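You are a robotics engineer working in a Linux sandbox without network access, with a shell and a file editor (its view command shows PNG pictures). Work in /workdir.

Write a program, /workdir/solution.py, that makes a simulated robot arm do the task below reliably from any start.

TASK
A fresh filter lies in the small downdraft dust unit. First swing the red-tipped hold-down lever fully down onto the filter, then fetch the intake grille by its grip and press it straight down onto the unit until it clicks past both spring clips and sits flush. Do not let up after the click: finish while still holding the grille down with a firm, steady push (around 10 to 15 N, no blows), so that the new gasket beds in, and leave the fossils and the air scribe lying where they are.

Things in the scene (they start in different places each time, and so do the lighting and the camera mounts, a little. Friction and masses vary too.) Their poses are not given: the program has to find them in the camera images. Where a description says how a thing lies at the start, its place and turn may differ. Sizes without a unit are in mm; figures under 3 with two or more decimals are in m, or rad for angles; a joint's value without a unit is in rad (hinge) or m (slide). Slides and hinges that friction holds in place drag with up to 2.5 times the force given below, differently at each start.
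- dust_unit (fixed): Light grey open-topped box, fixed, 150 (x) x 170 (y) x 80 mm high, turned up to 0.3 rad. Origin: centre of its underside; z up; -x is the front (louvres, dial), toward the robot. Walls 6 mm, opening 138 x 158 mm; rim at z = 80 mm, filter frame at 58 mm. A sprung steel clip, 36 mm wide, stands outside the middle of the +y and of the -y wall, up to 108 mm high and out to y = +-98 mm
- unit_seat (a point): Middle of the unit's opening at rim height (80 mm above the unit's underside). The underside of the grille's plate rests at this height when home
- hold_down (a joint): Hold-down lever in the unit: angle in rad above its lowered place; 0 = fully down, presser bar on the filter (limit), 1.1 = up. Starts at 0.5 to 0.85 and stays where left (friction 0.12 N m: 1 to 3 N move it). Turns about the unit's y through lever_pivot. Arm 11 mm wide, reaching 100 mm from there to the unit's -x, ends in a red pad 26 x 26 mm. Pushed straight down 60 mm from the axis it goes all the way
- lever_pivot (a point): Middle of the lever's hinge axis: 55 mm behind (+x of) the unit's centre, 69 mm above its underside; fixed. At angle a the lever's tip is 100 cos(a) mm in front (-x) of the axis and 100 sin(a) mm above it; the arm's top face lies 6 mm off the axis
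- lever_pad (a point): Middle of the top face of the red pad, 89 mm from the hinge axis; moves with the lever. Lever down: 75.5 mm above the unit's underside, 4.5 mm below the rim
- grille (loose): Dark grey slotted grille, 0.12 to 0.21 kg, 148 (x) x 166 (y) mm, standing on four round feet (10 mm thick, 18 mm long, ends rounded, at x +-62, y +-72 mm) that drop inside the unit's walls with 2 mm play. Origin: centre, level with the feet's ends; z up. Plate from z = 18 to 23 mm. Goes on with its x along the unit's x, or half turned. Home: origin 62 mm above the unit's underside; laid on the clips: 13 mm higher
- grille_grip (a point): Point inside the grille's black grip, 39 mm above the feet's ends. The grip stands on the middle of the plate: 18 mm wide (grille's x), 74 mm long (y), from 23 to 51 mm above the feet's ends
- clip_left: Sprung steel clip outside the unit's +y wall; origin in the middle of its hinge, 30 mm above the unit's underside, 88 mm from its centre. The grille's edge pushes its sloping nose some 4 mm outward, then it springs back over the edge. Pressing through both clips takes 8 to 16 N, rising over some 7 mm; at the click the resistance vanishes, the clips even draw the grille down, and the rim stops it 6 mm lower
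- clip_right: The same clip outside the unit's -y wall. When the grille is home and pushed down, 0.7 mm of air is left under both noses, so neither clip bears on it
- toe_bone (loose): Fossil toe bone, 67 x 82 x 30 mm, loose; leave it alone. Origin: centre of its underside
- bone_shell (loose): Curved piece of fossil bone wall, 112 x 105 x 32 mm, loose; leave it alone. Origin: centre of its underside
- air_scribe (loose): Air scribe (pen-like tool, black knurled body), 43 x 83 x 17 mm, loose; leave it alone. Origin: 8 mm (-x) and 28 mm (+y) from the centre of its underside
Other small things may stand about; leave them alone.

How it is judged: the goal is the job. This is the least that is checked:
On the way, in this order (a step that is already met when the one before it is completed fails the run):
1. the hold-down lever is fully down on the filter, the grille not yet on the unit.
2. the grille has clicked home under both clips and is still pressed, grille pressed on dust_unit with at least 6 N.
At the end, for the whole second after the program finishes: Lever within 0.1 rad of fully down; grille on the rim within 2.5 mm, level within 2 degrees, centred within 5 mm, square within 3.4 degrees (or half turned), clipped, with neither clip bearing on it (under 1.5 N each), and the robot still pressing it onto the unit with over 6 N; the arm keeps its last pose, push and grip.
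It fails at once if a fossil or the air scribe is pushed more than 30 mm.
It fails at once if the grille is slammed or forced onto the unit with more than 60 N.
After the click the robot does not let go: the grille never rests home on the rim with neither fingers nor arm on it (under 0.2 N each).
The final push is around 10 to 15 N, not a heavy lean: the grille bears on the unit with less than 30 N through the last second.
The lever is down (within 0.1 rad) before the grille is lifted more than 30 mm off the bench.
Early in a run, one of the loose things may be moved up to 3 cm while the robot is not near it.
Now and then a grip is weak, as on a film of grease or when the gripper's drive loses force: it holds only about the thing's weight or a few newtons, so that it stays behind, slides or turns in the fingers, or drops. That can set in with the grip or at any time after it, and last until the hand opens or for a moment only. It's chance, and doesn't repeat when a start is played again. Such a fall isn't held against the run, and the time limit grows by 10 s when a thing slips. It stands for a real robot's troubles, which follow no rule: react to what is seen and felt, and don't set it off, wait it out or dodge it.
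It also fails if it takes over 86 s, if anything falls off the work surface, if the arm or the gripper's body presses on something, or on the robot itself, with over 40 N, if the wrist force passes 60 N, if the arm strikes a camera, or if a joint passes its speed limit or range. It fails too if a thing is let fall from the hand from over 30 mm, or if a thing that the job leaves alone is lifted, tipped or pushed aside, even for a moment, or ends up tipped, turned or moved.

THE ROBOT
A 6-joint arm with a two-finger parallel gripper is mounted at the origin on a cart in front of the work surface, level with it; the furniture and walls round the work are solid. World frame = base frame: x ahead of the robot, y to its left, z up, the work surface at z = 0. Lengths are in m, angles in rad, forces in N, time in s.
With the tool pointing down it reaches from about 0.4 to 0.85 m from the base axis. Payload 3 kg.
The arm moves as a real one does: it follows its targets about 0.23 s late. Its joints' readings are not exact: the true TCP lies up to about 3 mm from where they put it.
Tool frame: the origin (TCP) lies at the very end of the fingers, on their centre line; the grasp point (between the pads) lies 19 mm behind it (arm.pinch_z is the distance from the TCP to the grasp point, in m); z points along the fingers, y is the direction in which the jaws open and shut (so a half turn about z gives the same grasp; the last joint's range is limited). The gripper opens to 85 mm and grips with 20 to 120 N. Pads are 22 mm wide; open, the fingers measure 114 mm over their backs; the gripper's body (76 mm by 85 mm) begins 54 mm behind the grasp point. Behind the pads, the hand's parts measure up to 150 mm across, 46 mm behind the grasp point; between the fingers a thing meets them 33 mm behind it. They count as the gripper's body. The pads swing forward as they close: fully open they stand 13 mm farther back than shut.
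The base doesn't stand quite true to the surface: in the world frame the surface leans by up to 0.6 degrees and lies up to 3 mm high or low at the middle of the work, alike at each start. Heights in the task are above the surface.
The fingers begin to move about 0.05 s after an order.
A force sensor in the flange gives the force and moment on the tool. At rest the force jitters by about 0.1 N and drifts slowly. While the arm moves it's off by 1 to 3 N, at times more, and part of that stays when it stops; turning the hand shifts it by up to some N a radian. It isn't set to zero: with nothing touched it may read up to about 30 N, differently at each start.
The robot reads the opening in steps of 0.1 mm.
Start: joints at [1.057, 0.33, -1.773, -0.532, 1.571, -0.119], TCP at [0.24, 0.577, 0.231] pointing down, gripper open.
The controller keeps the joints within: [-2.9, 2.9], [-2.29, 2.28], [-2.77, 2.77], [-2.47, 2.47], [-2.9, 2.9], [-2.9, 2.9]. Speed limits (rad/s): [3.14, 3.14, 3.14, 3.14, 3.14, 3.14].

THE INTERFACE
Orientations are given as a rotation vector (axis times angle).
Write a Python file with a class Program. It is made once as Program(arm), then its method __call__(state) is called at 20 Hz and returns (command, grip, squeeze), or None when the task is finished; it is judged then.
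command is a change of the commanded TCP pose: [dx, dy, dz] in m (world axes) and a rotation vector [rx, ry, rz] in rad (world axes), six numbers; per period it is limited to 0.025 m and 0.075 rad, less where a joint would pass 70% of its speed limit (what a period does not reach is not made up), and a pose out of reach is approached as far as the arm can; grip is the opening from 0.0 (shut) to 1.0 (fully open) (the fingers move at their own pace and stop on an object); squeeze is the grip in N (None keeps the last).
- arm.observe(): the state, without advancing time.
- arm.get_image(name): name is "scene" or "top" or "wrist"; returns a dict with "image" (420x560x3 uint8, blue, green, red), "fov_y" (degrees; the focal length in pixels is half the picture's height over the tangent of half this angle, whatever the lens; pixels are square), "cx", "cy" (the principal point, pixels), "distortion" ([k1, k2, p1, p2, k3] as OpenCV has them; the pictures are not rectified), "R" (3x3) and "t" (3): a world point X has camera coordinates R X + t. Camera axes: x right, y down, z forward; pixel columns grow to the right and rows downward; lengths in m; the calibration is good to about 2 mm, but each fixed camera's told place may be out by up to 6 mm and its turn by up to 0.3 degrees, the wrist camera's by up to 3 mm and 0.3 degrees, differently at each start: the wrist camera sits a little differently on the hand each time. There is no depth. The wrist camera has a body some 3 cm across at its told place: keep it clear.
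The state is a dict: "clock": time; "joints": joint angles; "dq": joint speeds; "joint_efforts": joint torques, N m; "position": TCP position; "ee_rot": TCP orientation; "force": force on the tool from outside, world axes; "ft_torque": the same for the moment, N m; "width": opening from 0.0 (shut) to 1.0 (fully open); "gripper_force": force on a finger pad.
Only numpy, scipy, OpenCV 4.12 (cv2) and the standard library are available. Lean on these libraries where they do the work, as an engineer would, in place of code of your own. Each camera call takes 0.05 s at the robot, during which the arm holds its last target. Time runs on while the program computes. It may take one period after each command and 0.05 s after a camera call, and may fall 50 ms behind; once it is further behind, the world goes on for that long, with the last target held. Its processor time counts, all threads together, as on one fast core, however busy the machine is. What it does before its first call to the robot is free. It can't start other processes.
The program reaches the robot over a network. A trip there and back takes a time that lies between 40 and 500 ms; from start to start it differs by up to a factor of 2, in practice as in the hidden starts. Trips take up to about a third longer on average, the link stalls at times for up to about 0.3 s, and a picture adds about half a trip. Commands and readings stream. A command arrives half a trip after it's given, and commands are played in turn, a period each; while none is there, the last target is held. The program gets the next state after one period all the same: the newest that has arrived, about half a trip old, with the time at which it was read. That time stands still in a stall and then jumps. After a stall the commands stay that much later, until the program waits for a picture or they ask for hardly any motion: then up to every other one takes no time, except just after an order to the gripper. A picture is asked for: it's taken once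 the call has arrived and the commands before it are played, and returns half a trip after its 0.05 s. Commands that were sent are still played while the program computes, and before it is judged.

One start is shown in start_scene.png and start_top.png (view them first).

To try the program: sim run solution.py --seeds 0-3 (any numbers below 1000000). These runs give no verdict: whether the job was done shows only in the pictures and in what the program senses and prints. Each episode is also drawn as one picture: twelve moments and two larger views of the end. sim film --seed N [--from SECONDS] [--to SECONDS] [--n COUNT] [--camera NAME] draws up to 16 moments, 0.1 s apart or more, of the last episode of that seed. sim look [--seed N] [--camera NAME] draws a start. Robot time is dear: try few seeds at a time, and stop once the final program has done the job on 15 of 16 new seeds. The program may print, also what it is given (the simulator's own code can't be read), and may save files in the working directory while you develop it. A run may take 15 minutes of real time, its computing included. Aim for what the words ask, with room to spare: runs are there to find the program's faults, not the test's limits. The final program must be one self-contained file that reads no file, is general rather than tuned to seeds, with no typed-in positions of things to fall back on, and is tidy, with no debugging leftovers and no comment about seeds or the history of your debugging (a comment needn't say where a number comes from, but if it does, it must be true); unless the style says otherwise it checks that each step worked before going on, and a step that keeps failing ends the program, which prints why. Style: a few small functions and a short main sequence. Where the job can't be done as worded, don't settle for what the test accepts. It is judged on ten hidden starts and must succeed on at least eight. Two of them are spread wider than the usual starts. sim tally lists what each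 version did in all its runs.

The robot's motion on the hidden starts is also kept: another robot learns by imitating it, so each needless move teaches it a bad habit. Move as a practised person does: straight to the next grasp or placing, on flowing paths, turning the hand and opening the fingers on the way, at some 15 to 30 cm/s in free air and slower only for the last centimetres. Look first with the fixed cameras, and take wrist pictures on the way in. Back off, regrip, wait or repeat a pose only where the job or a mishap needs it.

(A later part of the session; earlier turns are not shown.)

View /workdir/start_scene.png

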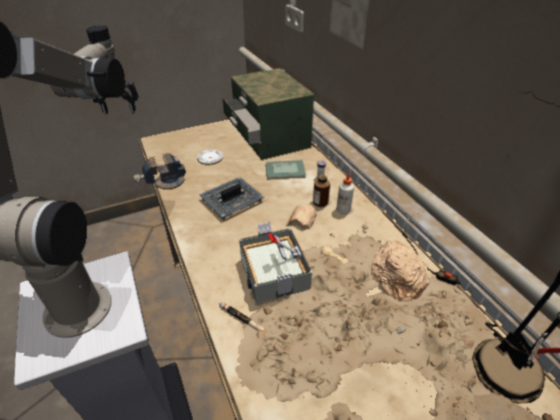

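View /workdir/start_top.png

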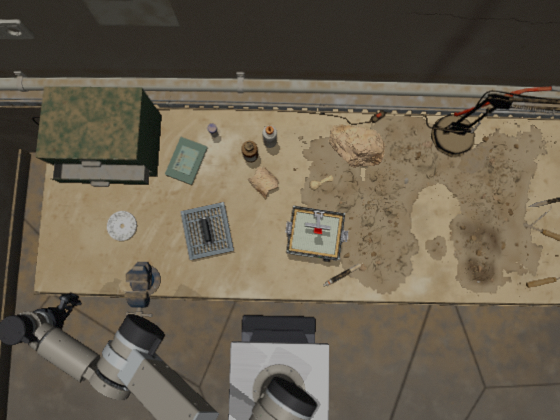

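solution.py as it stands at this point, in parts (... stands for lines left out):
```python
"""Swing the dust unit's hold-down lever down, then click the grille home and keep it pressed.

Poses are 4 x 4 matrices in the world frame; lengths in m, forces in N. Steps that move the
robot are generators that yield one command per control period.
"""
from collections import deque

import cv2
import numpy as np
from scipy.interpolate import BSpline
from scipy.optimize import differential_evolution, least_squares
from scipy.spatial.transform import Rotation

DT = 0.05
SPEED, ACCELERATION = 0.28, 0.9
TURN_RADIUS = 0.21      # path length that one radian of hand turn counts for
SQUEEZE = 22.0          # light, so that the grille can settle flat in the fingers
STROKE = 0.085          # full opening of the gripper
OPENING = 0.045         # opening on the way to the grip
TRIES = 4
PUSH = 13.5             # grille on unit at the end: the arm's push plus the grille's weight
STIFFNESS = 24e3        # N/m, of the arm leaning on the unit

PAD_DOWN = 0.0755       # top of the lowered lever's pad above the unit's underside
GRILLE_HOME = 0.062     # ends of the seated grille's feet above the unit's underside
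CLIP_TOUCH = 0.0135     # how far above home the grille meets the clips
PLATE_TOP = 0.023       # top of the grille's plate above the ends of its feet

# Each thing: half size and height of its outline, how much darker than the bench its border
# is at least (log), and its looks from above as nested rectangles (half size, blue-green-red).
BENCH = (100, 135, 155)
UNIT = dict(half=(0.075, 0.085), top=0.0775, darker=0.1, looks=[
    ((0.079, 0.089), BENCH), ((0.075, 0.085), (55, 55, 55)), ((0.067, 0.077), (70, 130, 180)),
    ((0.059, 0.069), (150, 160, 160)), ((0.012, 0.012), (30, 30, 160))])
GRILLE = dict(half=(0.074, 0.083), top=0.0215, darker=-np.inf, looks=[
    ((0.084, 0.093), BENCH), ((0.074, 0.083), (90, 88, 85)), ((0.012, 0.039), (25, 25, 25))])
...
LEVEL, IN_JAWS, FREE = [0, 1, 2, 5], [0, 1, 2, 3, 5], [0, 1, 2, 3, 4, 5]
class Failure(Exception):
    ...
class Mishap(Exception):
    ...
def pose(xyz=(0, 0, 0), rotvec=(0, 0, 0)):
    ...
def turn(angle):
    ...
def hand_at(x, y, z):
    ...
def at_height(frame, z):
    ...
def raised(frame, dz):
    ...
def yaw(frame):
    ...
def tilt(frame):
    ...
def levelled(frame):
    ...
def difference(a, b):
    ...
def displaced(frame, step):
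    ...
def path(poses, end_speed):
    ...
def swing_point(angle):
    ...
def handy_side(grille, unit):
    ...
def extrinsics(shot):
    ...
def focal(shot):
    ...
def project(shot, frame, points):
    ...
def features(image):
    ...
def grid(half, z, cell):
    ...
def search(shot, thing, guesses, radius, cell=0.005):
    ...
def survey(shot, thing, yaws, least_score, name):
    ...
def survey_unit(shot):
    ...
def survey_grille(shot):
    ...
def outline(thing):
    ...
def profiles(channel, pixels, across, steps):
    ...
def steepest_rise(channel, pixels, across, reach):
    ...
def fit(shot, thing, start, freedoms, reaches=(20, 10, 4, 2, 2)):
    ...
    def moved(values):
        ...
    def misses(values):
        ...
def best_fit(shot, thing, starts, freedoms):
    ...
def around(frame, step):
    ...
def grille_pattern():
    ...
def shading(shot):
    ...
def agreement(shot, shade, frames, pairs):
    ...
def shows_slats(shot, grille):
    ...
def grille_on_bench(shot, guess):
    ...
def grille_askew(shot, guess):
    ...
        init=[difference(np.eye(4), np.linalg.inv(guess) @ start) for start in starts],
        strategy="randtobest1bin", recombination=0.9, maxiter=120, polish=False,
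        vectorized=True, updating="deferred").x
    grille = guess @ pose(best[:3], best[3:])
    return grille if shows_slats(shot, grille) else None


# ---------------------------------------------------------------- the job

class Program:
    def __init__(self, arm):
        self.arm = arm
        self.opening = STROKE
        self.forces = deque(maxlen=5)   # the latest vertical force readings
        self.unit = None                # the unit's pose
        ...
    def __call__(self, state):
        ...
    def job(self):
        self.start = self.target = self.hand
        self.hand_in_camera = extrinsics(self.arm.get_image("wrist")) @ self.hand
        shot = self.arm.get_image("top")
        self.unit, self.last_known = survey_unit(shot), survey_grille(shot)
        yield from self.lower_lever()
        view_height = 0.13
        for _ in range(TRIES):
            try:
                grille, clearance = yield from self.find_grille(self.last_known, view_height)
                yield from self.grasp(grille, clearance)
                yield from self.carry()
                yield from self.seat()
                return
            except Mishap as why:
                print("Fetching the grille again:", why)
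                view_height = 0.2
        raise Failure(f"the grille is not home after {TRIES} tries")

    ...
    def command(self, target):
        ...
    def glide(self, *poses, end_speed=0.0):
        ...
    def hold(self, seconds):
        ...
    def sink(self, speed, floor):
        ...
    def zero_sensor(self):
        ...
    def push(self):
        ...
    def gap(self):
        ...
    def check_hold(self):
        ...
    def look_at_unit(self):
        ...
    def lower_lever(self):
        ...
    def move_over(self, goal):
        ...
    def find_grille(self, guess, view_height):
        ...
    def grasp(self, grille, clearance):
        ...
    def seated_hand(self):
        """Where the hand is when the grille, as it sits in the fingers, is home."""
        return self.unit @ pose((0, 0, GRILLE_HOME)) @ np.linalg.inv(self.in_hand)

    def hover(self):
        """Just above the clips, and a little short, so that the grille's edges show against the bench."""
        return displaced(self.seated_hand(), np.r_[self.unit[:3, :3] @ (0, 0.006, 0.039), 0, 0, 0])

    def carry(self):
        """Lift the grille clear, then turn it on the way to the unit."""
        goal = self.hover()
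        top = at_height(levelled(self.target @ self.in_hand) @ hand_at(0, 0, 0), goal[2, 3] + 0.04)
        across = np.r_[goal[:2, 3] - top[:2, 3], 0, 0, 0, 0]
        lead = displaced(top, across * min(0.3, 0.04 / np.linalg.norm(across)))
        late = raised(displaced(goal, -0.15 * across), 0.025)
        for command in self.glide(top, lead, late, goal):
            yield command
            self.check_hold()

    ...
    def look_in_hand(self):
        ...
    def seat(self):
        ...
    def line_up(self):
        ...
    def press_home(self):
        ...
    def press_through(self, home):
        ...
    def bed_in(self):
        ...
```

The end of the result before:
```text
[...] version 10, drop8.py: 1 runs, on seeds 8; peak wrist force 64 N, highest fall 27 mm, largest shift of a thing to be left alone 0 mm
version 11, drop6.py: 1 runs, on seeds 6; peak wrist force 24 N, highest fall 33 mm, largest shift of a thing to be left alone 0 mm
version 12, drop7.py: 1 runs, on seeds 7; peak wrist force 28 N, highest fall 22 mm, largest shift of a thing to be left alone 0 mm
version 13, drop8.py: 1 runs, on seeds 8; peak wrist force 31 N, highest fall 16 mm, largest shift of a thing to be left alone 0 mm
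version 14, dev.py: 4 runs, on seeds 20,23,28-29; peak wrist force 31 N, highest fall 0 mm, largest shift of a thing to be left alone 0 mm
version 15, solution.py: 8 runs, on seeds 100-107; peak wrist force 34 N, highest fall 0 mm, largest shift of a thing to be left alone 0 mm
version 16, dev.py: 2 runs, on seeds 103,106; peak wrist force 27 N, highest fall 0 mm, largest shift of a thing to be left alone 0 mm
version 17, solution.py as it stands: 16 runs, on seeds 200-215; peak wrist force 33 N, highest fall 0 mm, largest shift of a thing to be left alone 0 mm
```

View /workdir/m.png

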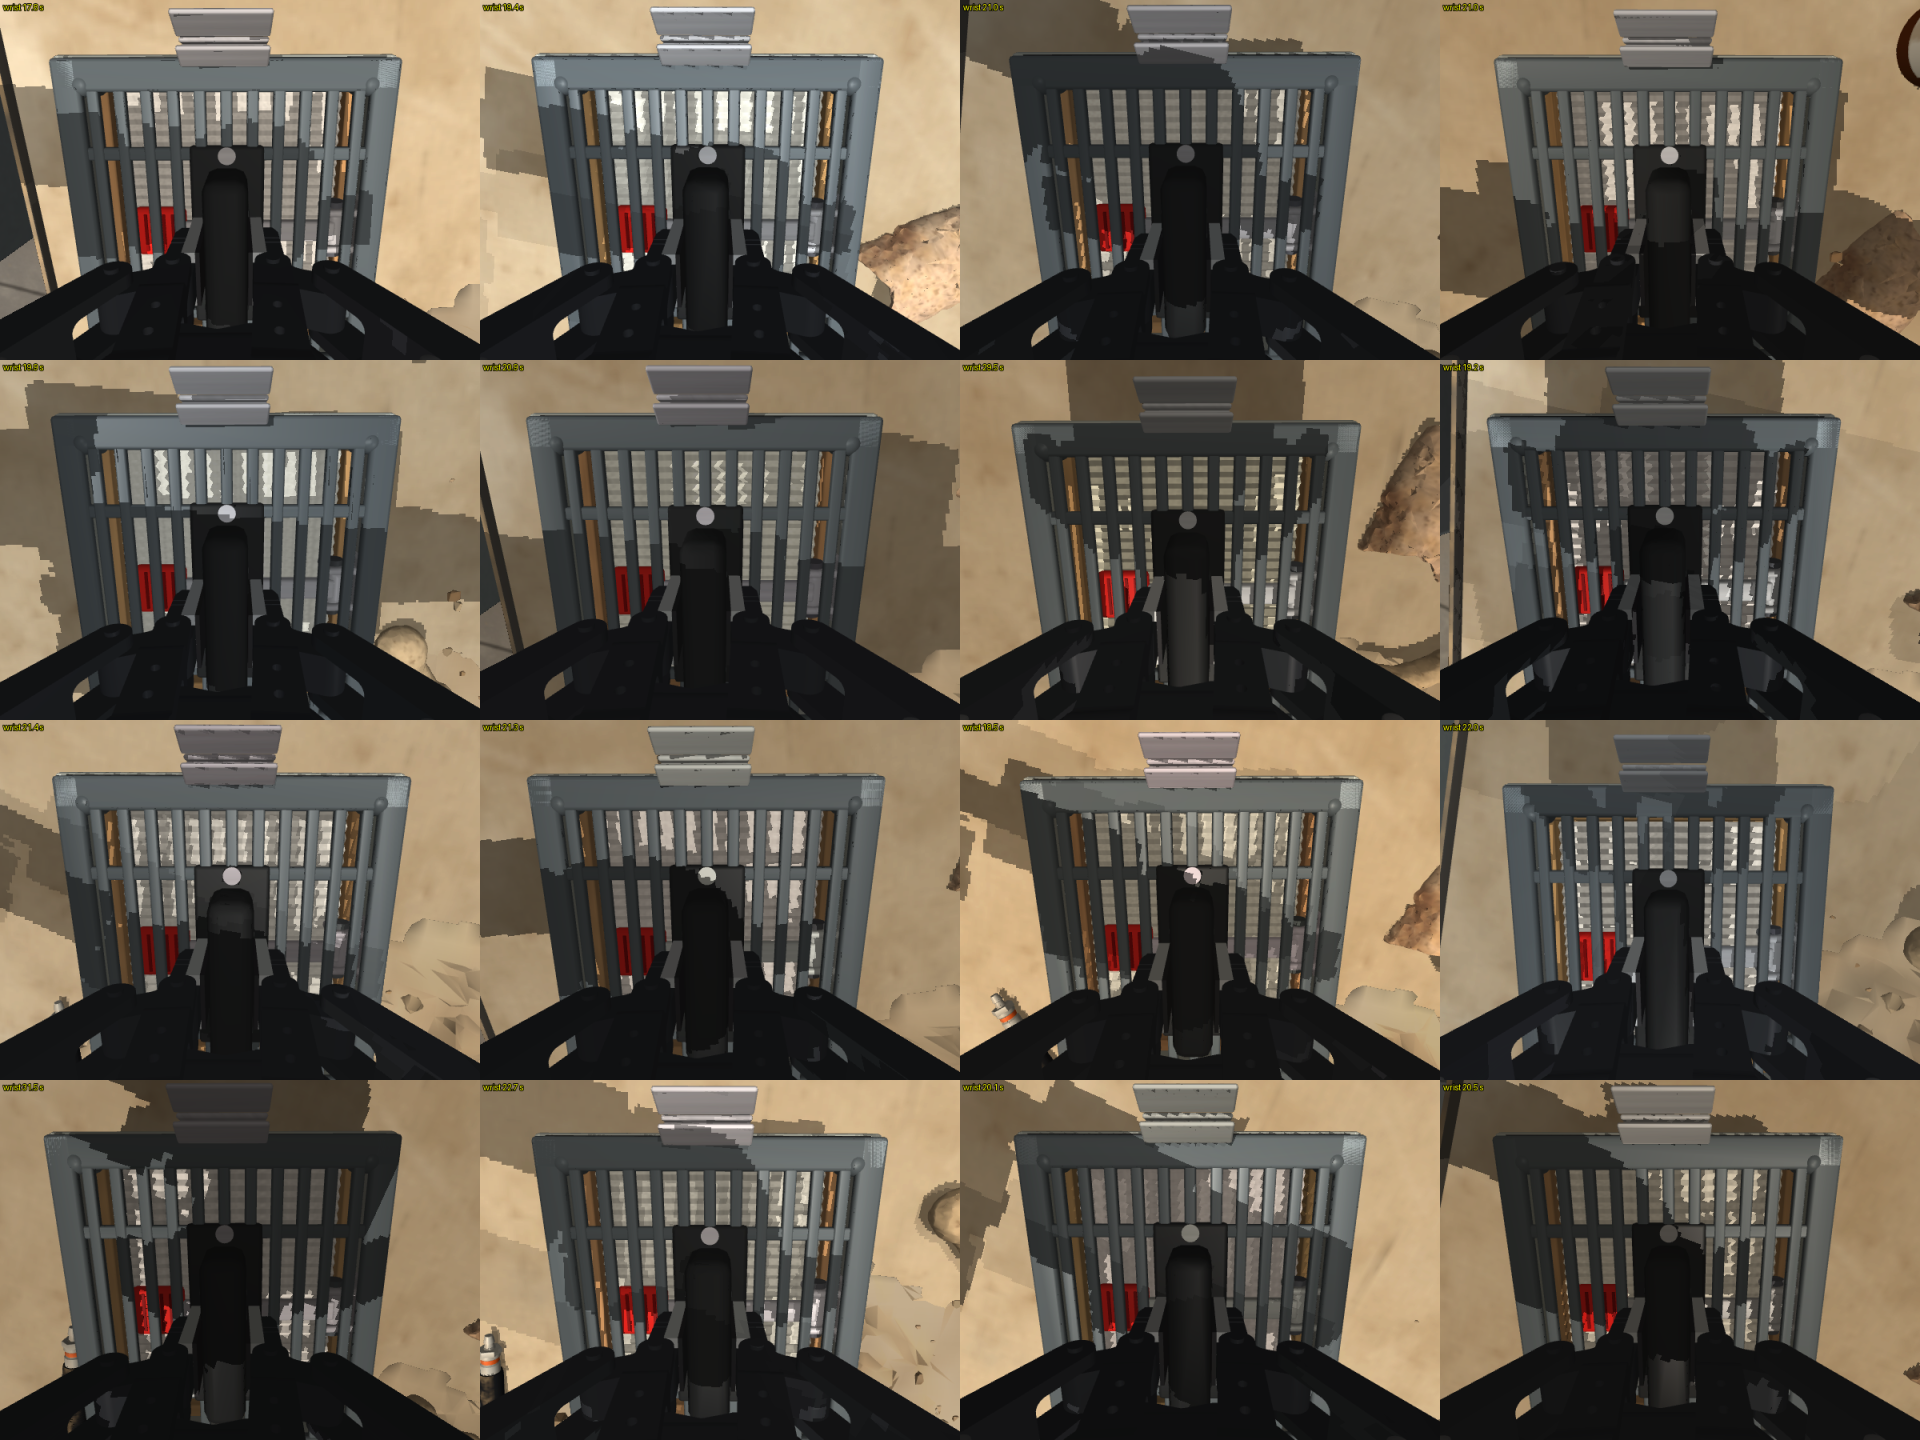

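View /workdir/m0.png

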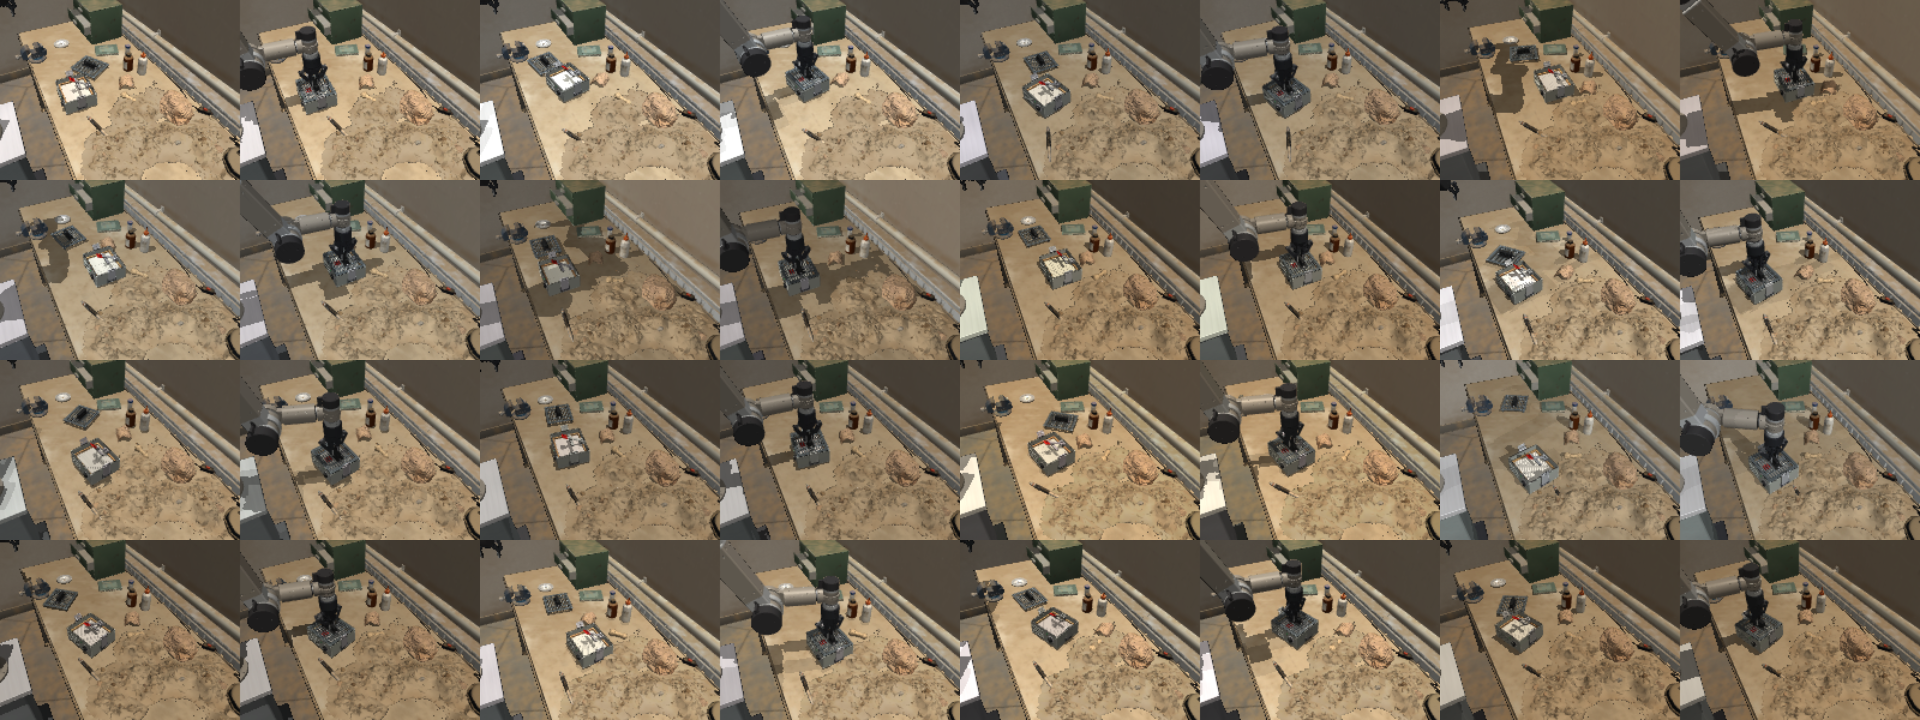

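```bash
cd /workdir; sim film --seed 211 --from 11 --to 22 --n 16 --camera wrist; python3 -c "
import cv2,numpy as np,glob
a=[cv2.resize(cv2.imread(glob.glob(f'pics/part_*_{s}.png')[0]),None,fx=.8,fy=.8,interpolation=cv2.INTER_AREA) for s in (211,206,212)]
a.append(cv2.resize(cv2.imread('pics/film_52_211.png')[225:],(960,720)))
cv2.imwrite('m.png',np.vstack([np.hstack(a[:2]),np.hstack(a[2:])]))"
```

View /workdir/m.png

```text
picture: /workdir/pics/part_5_211.png
```

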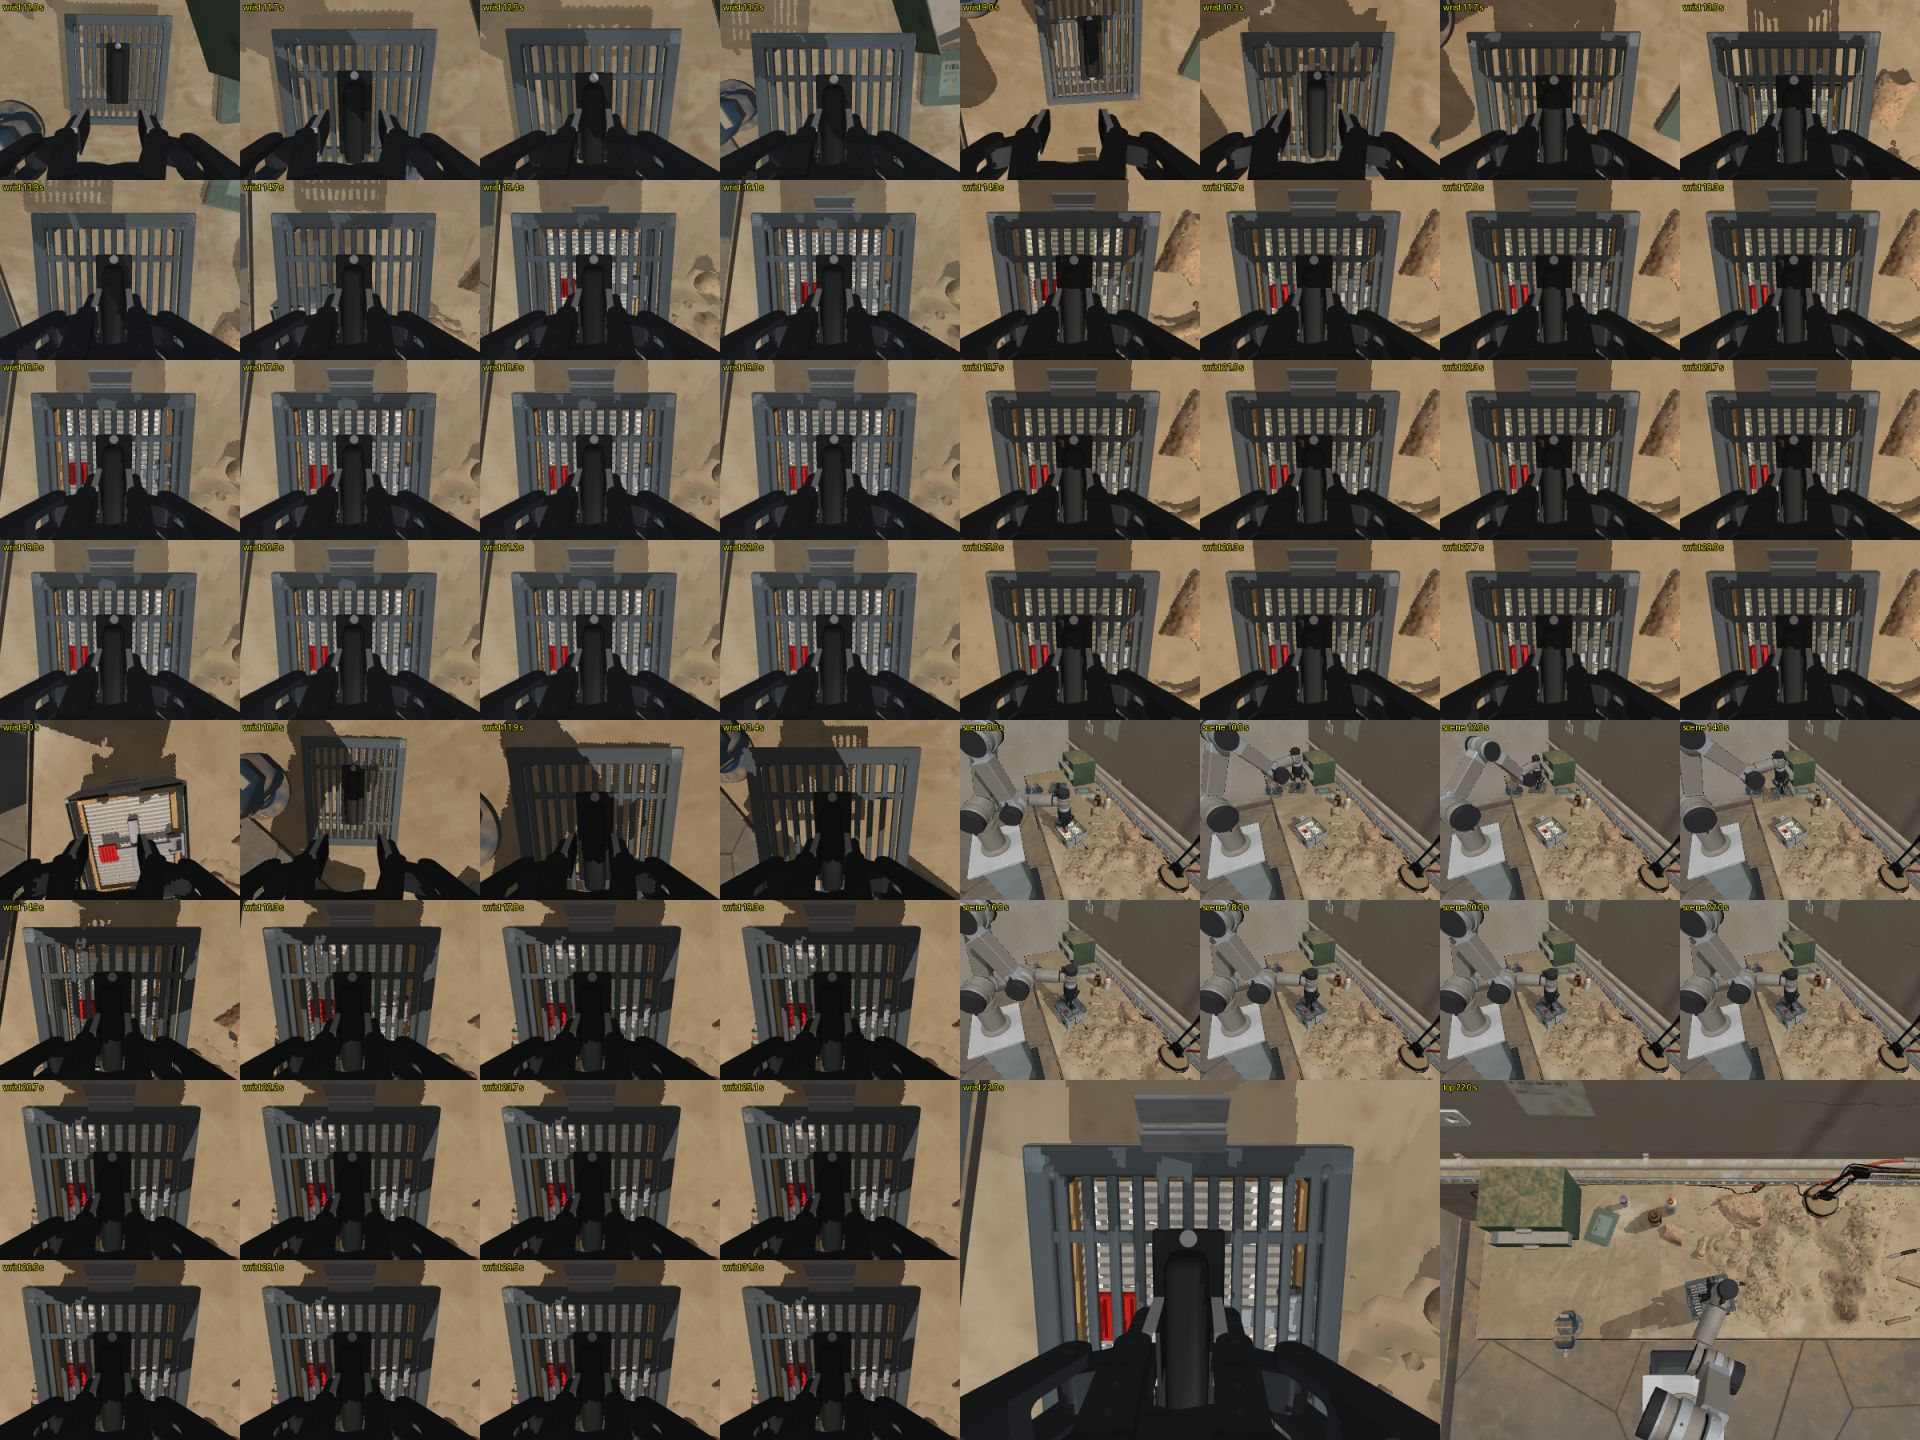

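```bash
cd /workdir; sim film --seed 211 --from 12.4 --to 13.5 --n 12 --camera wrist; cp $(ls -t pics/part_*_211.png | head -1) /tmp/k.png; mkdir -p /tmp/dev && mv an.py base.py dev.py drop*.py hook_drop.py lg.py p0.py p1.py t[0-9]*.py vis.py wrap.py m*.png d /tmp/dev/; rm -rf __pycache__; ls; grep -n -i -E "seed|debug|open\(|pickle" solution.py; sim tally | tail -1
```

View /tmp/k.png

```text
picture: /workdir/pics/part_6_211.png
pics
solution.py
start_scene.png
start_top.png
version 17, solution.py as it stands: 16 runs, on seeds 200-215; peak wrist force 33 N, highest fall 0 mm, largest shift of a thing to be left alone 0 mm
```

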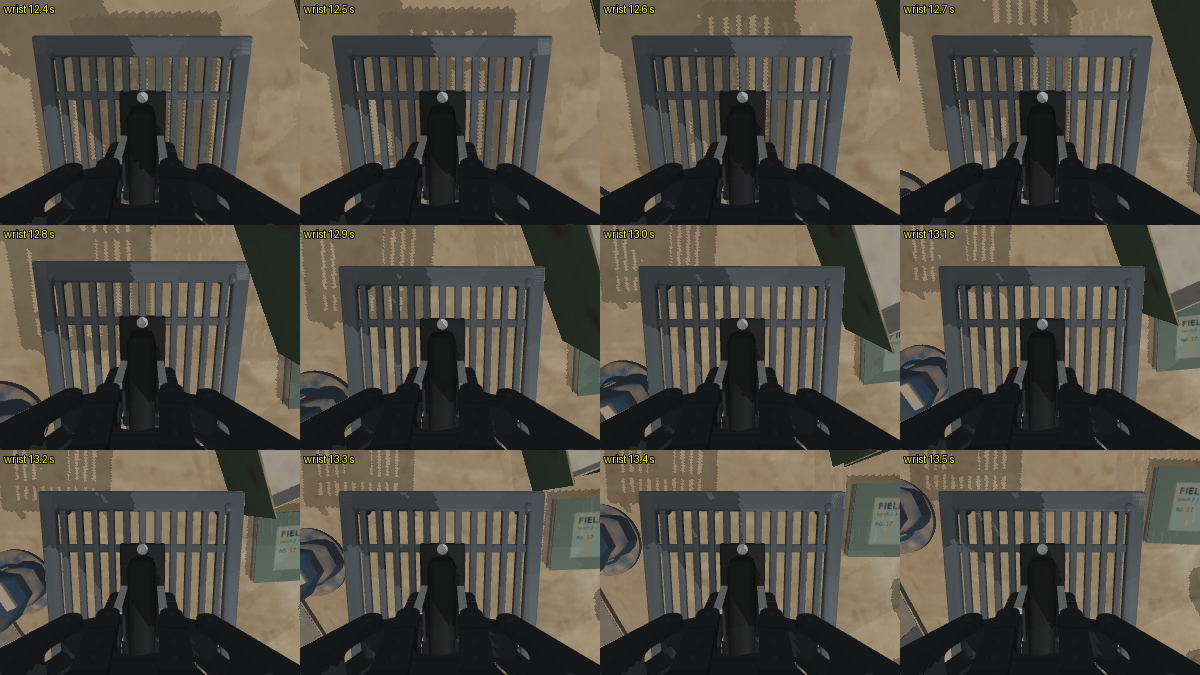

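```bash
cd /workdir; sim look --seed 211 --camera top; cp $(ls -t pics/look_* | head -1) /tmp/dev/l211.png; cd /tmp/dev; cp /workdir/solution.py .; python3 - <<'E'
import pickle,glob,cv2,numpy as np
d=pickle.load(open(sorted(glob.glob('d/s_*'))[0],'rb'))
a=cv2.resize(d['top']['image'][130:330,20:220],None,fx=4,fy=4,interpolation=cv2.INTER_CUBIC)
b=cv2.resize(d['scene']['image'][50:250,120:320],None,fx=4,fy=4,interpolation=cv2.INTER_CUBIC)
c=cv2.resize(cv2.imread('l211.png')[130:330,20:220],None,fx=4,fy=4,interpolation=cv2.INTER_CUBIC)
cv2.imwrite('m.png',np.hstack([a,cv2.convertScaleAbs(b,alpha=1.4),c]))
E
```

View /tmp/dev/m.png

```text
picture: /workdir/pics/look_33.png
```

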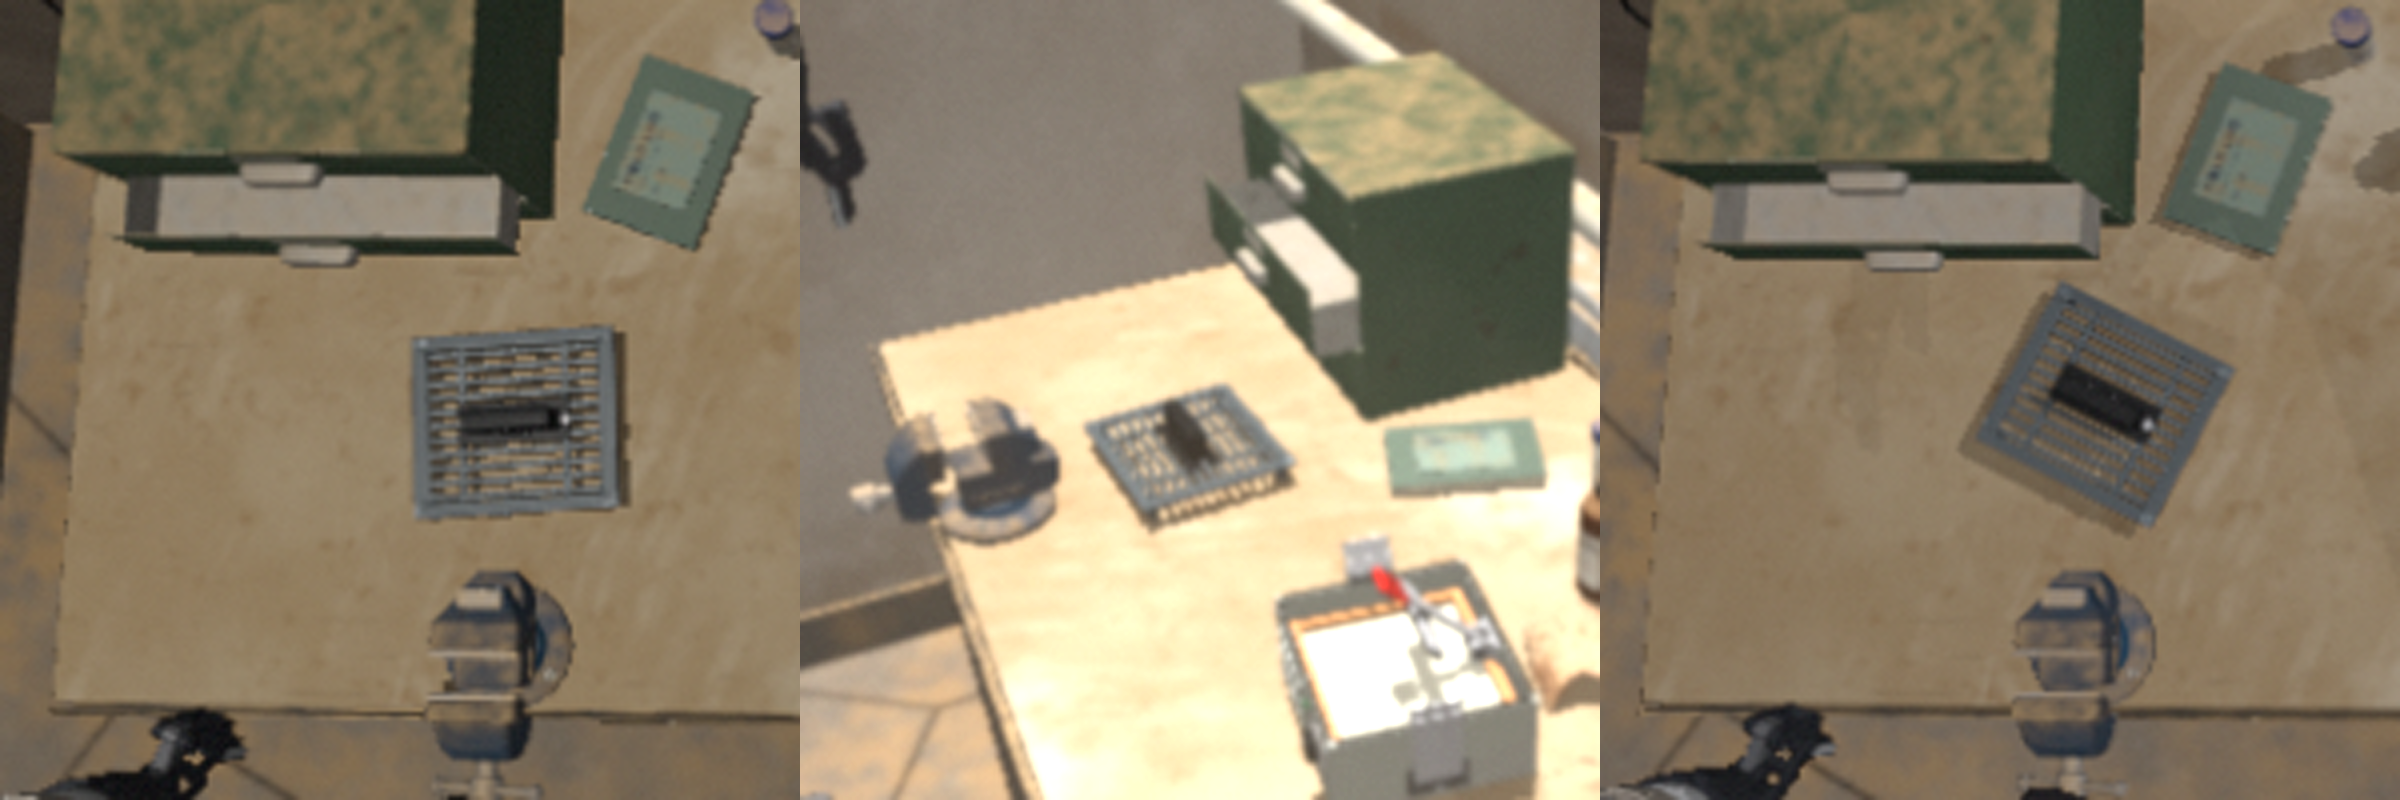

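```bash
cd /tmp/dev; python3 - <<'E'
import pickle,glob,cv2,numpy as np
from solution import *
np.set_printoptions(precision=0,suppress=True)
d=pickle.load(open(sorted(glob.glob('d/s_*'))[0],'rb'))
def tri(a,b):
    a=np.array(a)/4-.375+(20,130);b=(np.array(b)-(800,0))/4-.375+(120,50)
    r=least_squares(lambda v:np.r_[project(d['top'],np.eye(4),v[None])[0]-a,project(d['scene'],np.eye(4),v[None])[0]-b],[.6,.5,.1]);return r.x*1e3,round(r.cost,1)
print('drawer bottom corner',tri((519,253),(1316,356)),'top',tri((499,237),(1311,303)),'far top',tri((113,237),(1207,177)))
print('cabinet foot',tri((553,217),(1370,418)),'top',tri((466,152),(1352,200)))
print('vice anvil',tri((482,597),(990,412)))
E
cat > /workdir/g.py <<'E'
exec(open('/workdir/solution.py').read())
import pickle,time
class Program:
    def __init__(s,arm): s.arm=arm
    def __call__(s,st):
        d=s.arm.get_image('top');pickle.dump(d,open('top_%d.pkl'%time.time_ns(),'wb'))
E
cd /workdir; cat solution.py > g2.py; tail -n +2 g.py >> g2.py; sim run g2.py --seeds 211 | head -1; mv top_*.pkl /tmp/dev/top211.pkl; rm g.py g2.py; cd /tmp/dev; python3 -c "
import pickle
from solution import *
g=survey_grille(pickle.load(open('top211.pkl','rb')));print(g[:2,3],yaw(g),[(g@[a*.074,b*.083,0,1])[:2].round(3) for a in(-1,1) for b in(-1,1)])"
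```

```text
drawer bottom corner (array([650., 430.,  96.]), np.float64(0.2)) top (array([650., 430., 150.]), np.float64(0.7)) far top (array([649., 719., 163.]), np.float64(0.2))
cabinet foot (array([696., 427.,  19.]), np.float64(0.0)) top (array([693., 428., 239.]), np.float64(0.3))
vice anvil (array([372., 443., 110.]), np.float64(27.3))
seed 211: ran (1.55 s)
[0.53693213 0.43823468] 2.6999999999999997 [array([0.639, 0.482]), array([0.568, 0.332]), array([0.506, 0.545]), array([0.435, 0.395])]
```

```bash
cd /workdir; python3 - <<'E'
s=open('solution.py').read()
def rep(a,b,n=1):
    global s
    assert s.count(a)==n,a
    s=s.replace(a,b)
rep('''# ---------------------------------------------------------------- the job
''','''def draw_out(shot, grille):
    """How far toward the robot the grille must move to rise clear of the cabinet's open drawer."""
    blue, green, red = cv2.split(cv2.GaussianBlur(shot["image"].astype(np.float32), None, 0.7))
    cabinet = (green < 0.5 * np.percentile(green, 75)) & (green > 1.1 * np.maximum(red, blue))
    footprint = grid(np.add(GRILLE["half"], 0.01), DRAWER_UNDERSIDE, 0.002)
    for shift in np.arange(0, 0.061, 0.005):
        pixels = project(shot, pose((-shift, 0, 0)) @ at_height(levelled(grille), 0), footprint)
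        if cv2.remap(cabinet.astype(np.uint8), pixels.astype(np.float32), None, cv2.INTER_NEAREST).sum() < 3:
            return shift
    return 0.0


# ---------------------------------------------------------------- the job
''')
rep('''
# Each thing:''','''DRAWER_UNDERSIDE = 0.085    # about where the cabinet's drawer juts out above the bench

# Each thing:''')
rep('''        shot = self.arm.get_image("top")
        self.unit, self.last_known = survey_unit(shot), survey_grille(shot)
''','''        overview = self.arm.get_image("top")
        self.unit, self.last_known = survey_unit(overview), survey_grille(overview)
''')
rep('yield from self.carry()','yield from self.carry(draw_out(overview, grille))')
rep('''    def carry(self):
        """Lift the grille clear, then turn it on the way to the unit."""
        goal = self.hover()
        top = at_height(levelled(self.target @ self.in_hand) @ hand_at(0, 0, 0), goal[2, 3] + 0.04)
''','''    def carry(self, draw_back):
        """Lift the grille clear, drawing it back first if need be, and turn it on the way to the unit."""
        goal, back = self.hover(), pose((-draw_back, 0, 0))
        low = [raised(self.target, 0.025), back @ raised(self.target, 0.025)] if draw_back else []
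        top = back @ at_height(levelled(self.target @ self.in_hand) @ hand_at(0, 0, 0), goal[2, 3] + 0.04)
''')
rep('''        for command in self.glide(top, lead, late, goal):
            yield command
''','''        for command in chain(self.glide(*low) if low else (), self.glide(top, lead, late, goal)):
            yield command
''')
rep('from collections import deque\n','from collections import deque\nfrom itertools import chain\n')
open('solution.py','w').write(s)
E
cd /tmp/dev; cp /workdir/solution.py .; cat > t11.py <<'E'
exec(open('an.py').read().split('n=int(sys')[0])
import time
d0=pickle.load(open('top211.pkl','rb'))
tops={}
for f in sorted(glob.glob('d/q_*')): D=load(f);tops[tuple(D['unit'][:2,3].round(2))]=D['shots'][1][1]
tops=[d0]+list(tops.values())+[dict(d0,image=cv2.imread(f'/workdir/pics/look_{i}.png')) for i in range(9,33)]
for k,d in enumerate(tops):
    g=survey_grille(d);t=time.time();a=draw_out(d,g);t=time.time()-t
    print(show(g),'own %.0f'%(a*1e3),'| test poses',[round(draw_out(d,pose((x,y,0),(0,0,w)))*1e3) for x,y,w in((.537,.438,2.7),(.57,.44,2.7),(.58,.45,0),(.5,.45,0))] if k<=12 else '','%.3fs'%t)
E
python3 t11.py
```

```text
[536.9 438.2   0.0][  0.0   0.0 154.7] own 5 | test poses [5, 40, 20, 0] 0.009s
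[515.2 383.0   0.0][ 0.0  0.0 25.8] own 0 | test poses [5, 35, 20, 0] 0.010s
[412.8 264.2   0.0][  0.0   0.0 128.9] own 0 | test poses [10, 40, 20, 0] 0.009s
[627.3 235.7   0.0][ 0.0  0.0 43.0] own 0 | test poses [0, 30, 15, 0] 0.009s
[466.6 265.2   0.0][ 0.0  0.0 25.8] own 0 | test poses [0, 0, 0, 0] 0.008s
[520.5 299.5   0.0][ 0.0  0.0 60.2] own 0 | test poses [0, 35, 20, 0] 0.007s
[532.2 334.4   0.0][0.0 0.0 8.6] own 0 | test poses [0, 0, 0, 0] 0.007s
[412.2 256.5   0.0][  0.0   0.0 103.1] own 0 | test poses [10, 40, 20, 0] 0.008s
[493.8 289.4   0.0][ 0.0  0.0 25.8] own 0 | test poses [0, 35, 15, 0] 0.013s
[428.6 258.6   0.0][  0.0   0.0 120.3] own 0 | test poses [10, 45, 25, 0] 0.008s
[516.3 463.5   0.0][ 0.0  0.0 68.8] own 0 | test poses [5, 40, 20, 0] 0.010s
[417.0 280.1   0.0][  0.0   0.0 171.9] own 0 | test poses [5, 40, 20, 0] 0.012s
[424.3 211.9   0.0][0.0 0.0 8.6] own 0 | test poses [0, 35, 20, 0] 0.011s
[505.0 345.0   0.0][0.0 0.0 0.0] own 0 | test poses  0.011s
[474.0 351.9   0.0][  0.0   0.0 154.7] own 0 | test poses  0.011s
[563.9 422.5   0.0][  0.0   0.0 163.3] own 5 | test poses  0.013s
[478.1 246.2   0.0][ 0.0  0.0 34.4] own 0 | test poses  0.013s
[396.5 244.6   0.0][  0.0   0.0 128.9] own 0 | test poses  0.012s
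[576.5 290.5   0.0][ 0.0  0.0 25.8] own 0 | test poses  0.013s
[551.2 349.2   0.0][ 0.0  0.0 17.2] own 0 | test poses  0.012s
[500.0 400.0   0.0][0.0 0.0 0.0] own 0 | test poses  0.012s
[448.4 275.6   0.0][ 0.0  0.0 17.2] own 0 | test poses  0.014s
[535.8 333.8   0.0][  0.0   0.0 171.9] own 0 | test poses  0.013s
[419.7 268.5   0.0][  0.0   0.0 103.1] own 0 | test poses  0.013s
[548.2 333.4   0.0][  0.0   0.0 154.7] own 0 | test poses  0.008s
[530.0 415.0   0.0][0.0 0.0 0.0] own 0 | test poses  0.013s
[649.0 249.1   0.0][ 0.0  0.0 43.0] own 0 | test poses  0.012s
[547.8 331.7   0.0][0.0 0.0 8.6] own 0 | test poses  0.011s
[552.8 260.1   0.0][ 0.0  0.0 85.9] own 0 | test poses  0.012s
[503.0 222.4   0.0][ 0.0  0.0 43.0] own 0 | test poses  0.013s
[452.0 278.0   0.0][  0.0   0.0 120.3] own 0 | test poses  0.012s
[513.5 470.0   0.0][ 0.0  0.0 68.8] own 0 | test poses  0.010s
[418.2 246.7   0.0][  0.0   0.0 120.3] own 0 | test poses  0.013s
[525.5 220.2   0.0][  0.0   0.0 128.9] own 0 | test poses  0.013s
[525.7 201.6   0.0][ 0.0  0.0 77.3] own 0 | test poses  0.009s
[470.2 318.1   0.0][  0.0   0.0 146.1] own 0 | test poses  0.009s
[437.7 257.3   0.0][  0.0   0.0 103.1] own 0 | test poses  0.012s
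```

```bash
cd /workdir; python3 - <<'E'
s=open('solution.py').read()
def rep(a,b,n=1):
    global s
    assert s.count(a)==n,a
    s=s.replace(a,b)
rep('''    blue, green, red = cv2.split(cv2.GaussianBlur(shot["image"].astype(np.float32), None, 0.7))
    cabinet = (green < 0.5 * np.percentile(green, 75)) & (green > 1.1 * np.maximum(red, blue))
    footprint = grid(np.add(GRILLE["half"], 0.01), DRAWER_UNDERSIDE, 0.002)
''','''    image = cv2.GaussianBlur(shot["image"].astype(np.float32), None, 0.7)
    bright = image[image[..., 1] > np.percentile(image[..., 1], 75)]   # mostly bench
    blue, green, red = cv2.split(image * (BENCH / np.median(bright, axis=0)))
    cabinet = (green < 60) & (green > 1.1 * np.maximum(red, blue))     # dark green in neutral light
    footprint = grid(np.add(GRILLE["half"], 0.014), DRAWER_UNDERSIDE, 0.002)
''')
open('solution.py','w').write(s)
E
cd /tmp/dev; cp /workdir/solution.py .; python3 t11.py | cut -c1-100; python3 - <<'E'
exec(open('an.py').read().split('n=int(sys')[0])
o=[]
for i in range(9,33):
    im=cv2.imread(f'/workdir/pics/look_{i}.png');image=cv2.GaussianBlur(im.astype(np.float32),None,.7);br=image[image[...,1]>np.percentile(image[...,1],75)]
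    b,g,r=cv2.split(image*(BENCH/np.median(br,axis=0)));im[(g<60)&(g>1.1*np.maximum(r,b))]=(255,0,255);o.append(im[100:320,30:350])
cv2.imwrite('m.png',np.vstack([np.hstack(o[i:i+6]) for i in range(0,24,6)]))
E
```

View /tmp/dev/m.png

```text
[536.9 438.2   0.0][  0.0   0.0 154.7] own 10 | test poses [10, 45, 25, 0] 0.035s
[515.2 383.0   0.0][ 0.0  0.0 25.8] own 0 | test poses [10, 40, 20, 0] 0.027s
[412.8 264.2   0.0][  0.0   0.0 128.9] own 0 | test poses [15, 45, 25, 0] 0.028s
[627.3 235.7   0.0][ 0.0  0.0 43.0] own 0 | test poses [5, 40, 20, 0] 0.021s
[466.6 265.2   0.0][ 0.0  0.0 25.8] own 0 | test poses [0, 0, 0, 0] 0.021s
[520.5 299.5   0.0][ 0.0  0.0 60.2] own 0 | test poses [10, 40, 20, 0] 0.020s
[532.2 334.4   0.0][0.0 0.0 8.6] own 0 | test poses [0, 0, 0, 0] 0.027s
[412.2 256.5   0.0][  0.0   0.0 103.1] own 0 | test poses [15, 45, 25, 0] 0.022s
[493.8 289.4   0.0][ 0.0  0.0 25.8] own 0 | test poses [10, 40, 20, 0] 0.033s
[428.6 258.6   0.0][  0.0   0.0 120.3] own 0 | test poses [15, 50, 25, 0] 0.025s
[516.3 463.5   0.0][ 0.0  0.0 68.8] own 0 | test poses [10, 45, 25, 0] 0.027s
[417.0 280.1   0.0][  0.0   0.0 171.9] own 0 | test poses [10, 40, 25, 0] 0.030s
[424.3 211.9   0.0][0.0 0.0 8.6] own 0 | test poses [5, 40, 20, 0] 0.027s
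[505.0 345.0   0.0][0.0 0.0 0.0] own 0 | test poses  0.026s
[474.0 351.9   0.0][  0.0   0.0 154.7] own 0 | test poses  0.028s
[563.9 422.5   0.0][  0.0   0.0 163.3] own 10 | test poses  0.031s
[478.1 246.2   0.0][ 0.0  0.0 34.4] own 0 | test poses  0.028s
[396.5 244.6   0.0][  0.0   0.0 128.9] own 0 | test poses  0.026s
[576.5 290.5   0.0][ 0.0  0.0 25.8] own 0 | test poses  0.022s
[551.2 349.2   0.0][ 0.0  0.0 17.2] own 0 | test poses  0.019s
[500.0 400.0   0.0][0.0 0.0 0.0] own 0 | test poses  0.025s
[448.4 275.6   0.0][ 0.0  0.0 17.2] own 0 | test poses  0.026s
[535.8 333.8   0.0][  0.0   0.0 171.9] own 0 | test poses  0.025s
[419.7 268.5   0.0][  0.0   0.0 103.1] own 0 | test poses  0.027s
[548.2 333.4   0.0][  0.0   0.0 154.7] own 0 | test poses  0.018s
[530.0 415.0   0.0][0.0 0.0 0.0] own 0 | test poses  0.018s
[649.0 249.1   0.0][ 0.0  0.0 43.0] own 0 | test poses  0.023s
[547.8 331.7   0.0][0.0 0.0 8.6] own 0 | test poses  0.017s
[552.8 260.1   0.0][ 0.0  0.0 85.9] own 0 | test poses  0.018s
[503.0 222.4   0.0][ 0.0  0.0 43.0] own 0 | test poses  0.018s
[452.0 278.0   0.0][  0.0   0.0 120.3] own 0 | test poses  0.018s
[513.5 470.0   0.0][ 0.0  0.0 68.8] own 0 | test poses  0.018s
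[418.2 246.7   0.0][  0.0   0.0 120.3] own 0 | test poses  0.019s
[525.5 220.2   0.0][  0.0   0.0 128.9] own 0 | test poses  0.018s
[525.7 201.6   0.0][ 0.0  0.0 77.3] own 0 | test poses  0.017s
[470.2 318.1   0.0][  0.0   0.0 146.1] own 0 | test poses  0.017s
[437.7 257.3   0.0][  0.0   0.0 103.1] own 0 | test poses  0.017s
```

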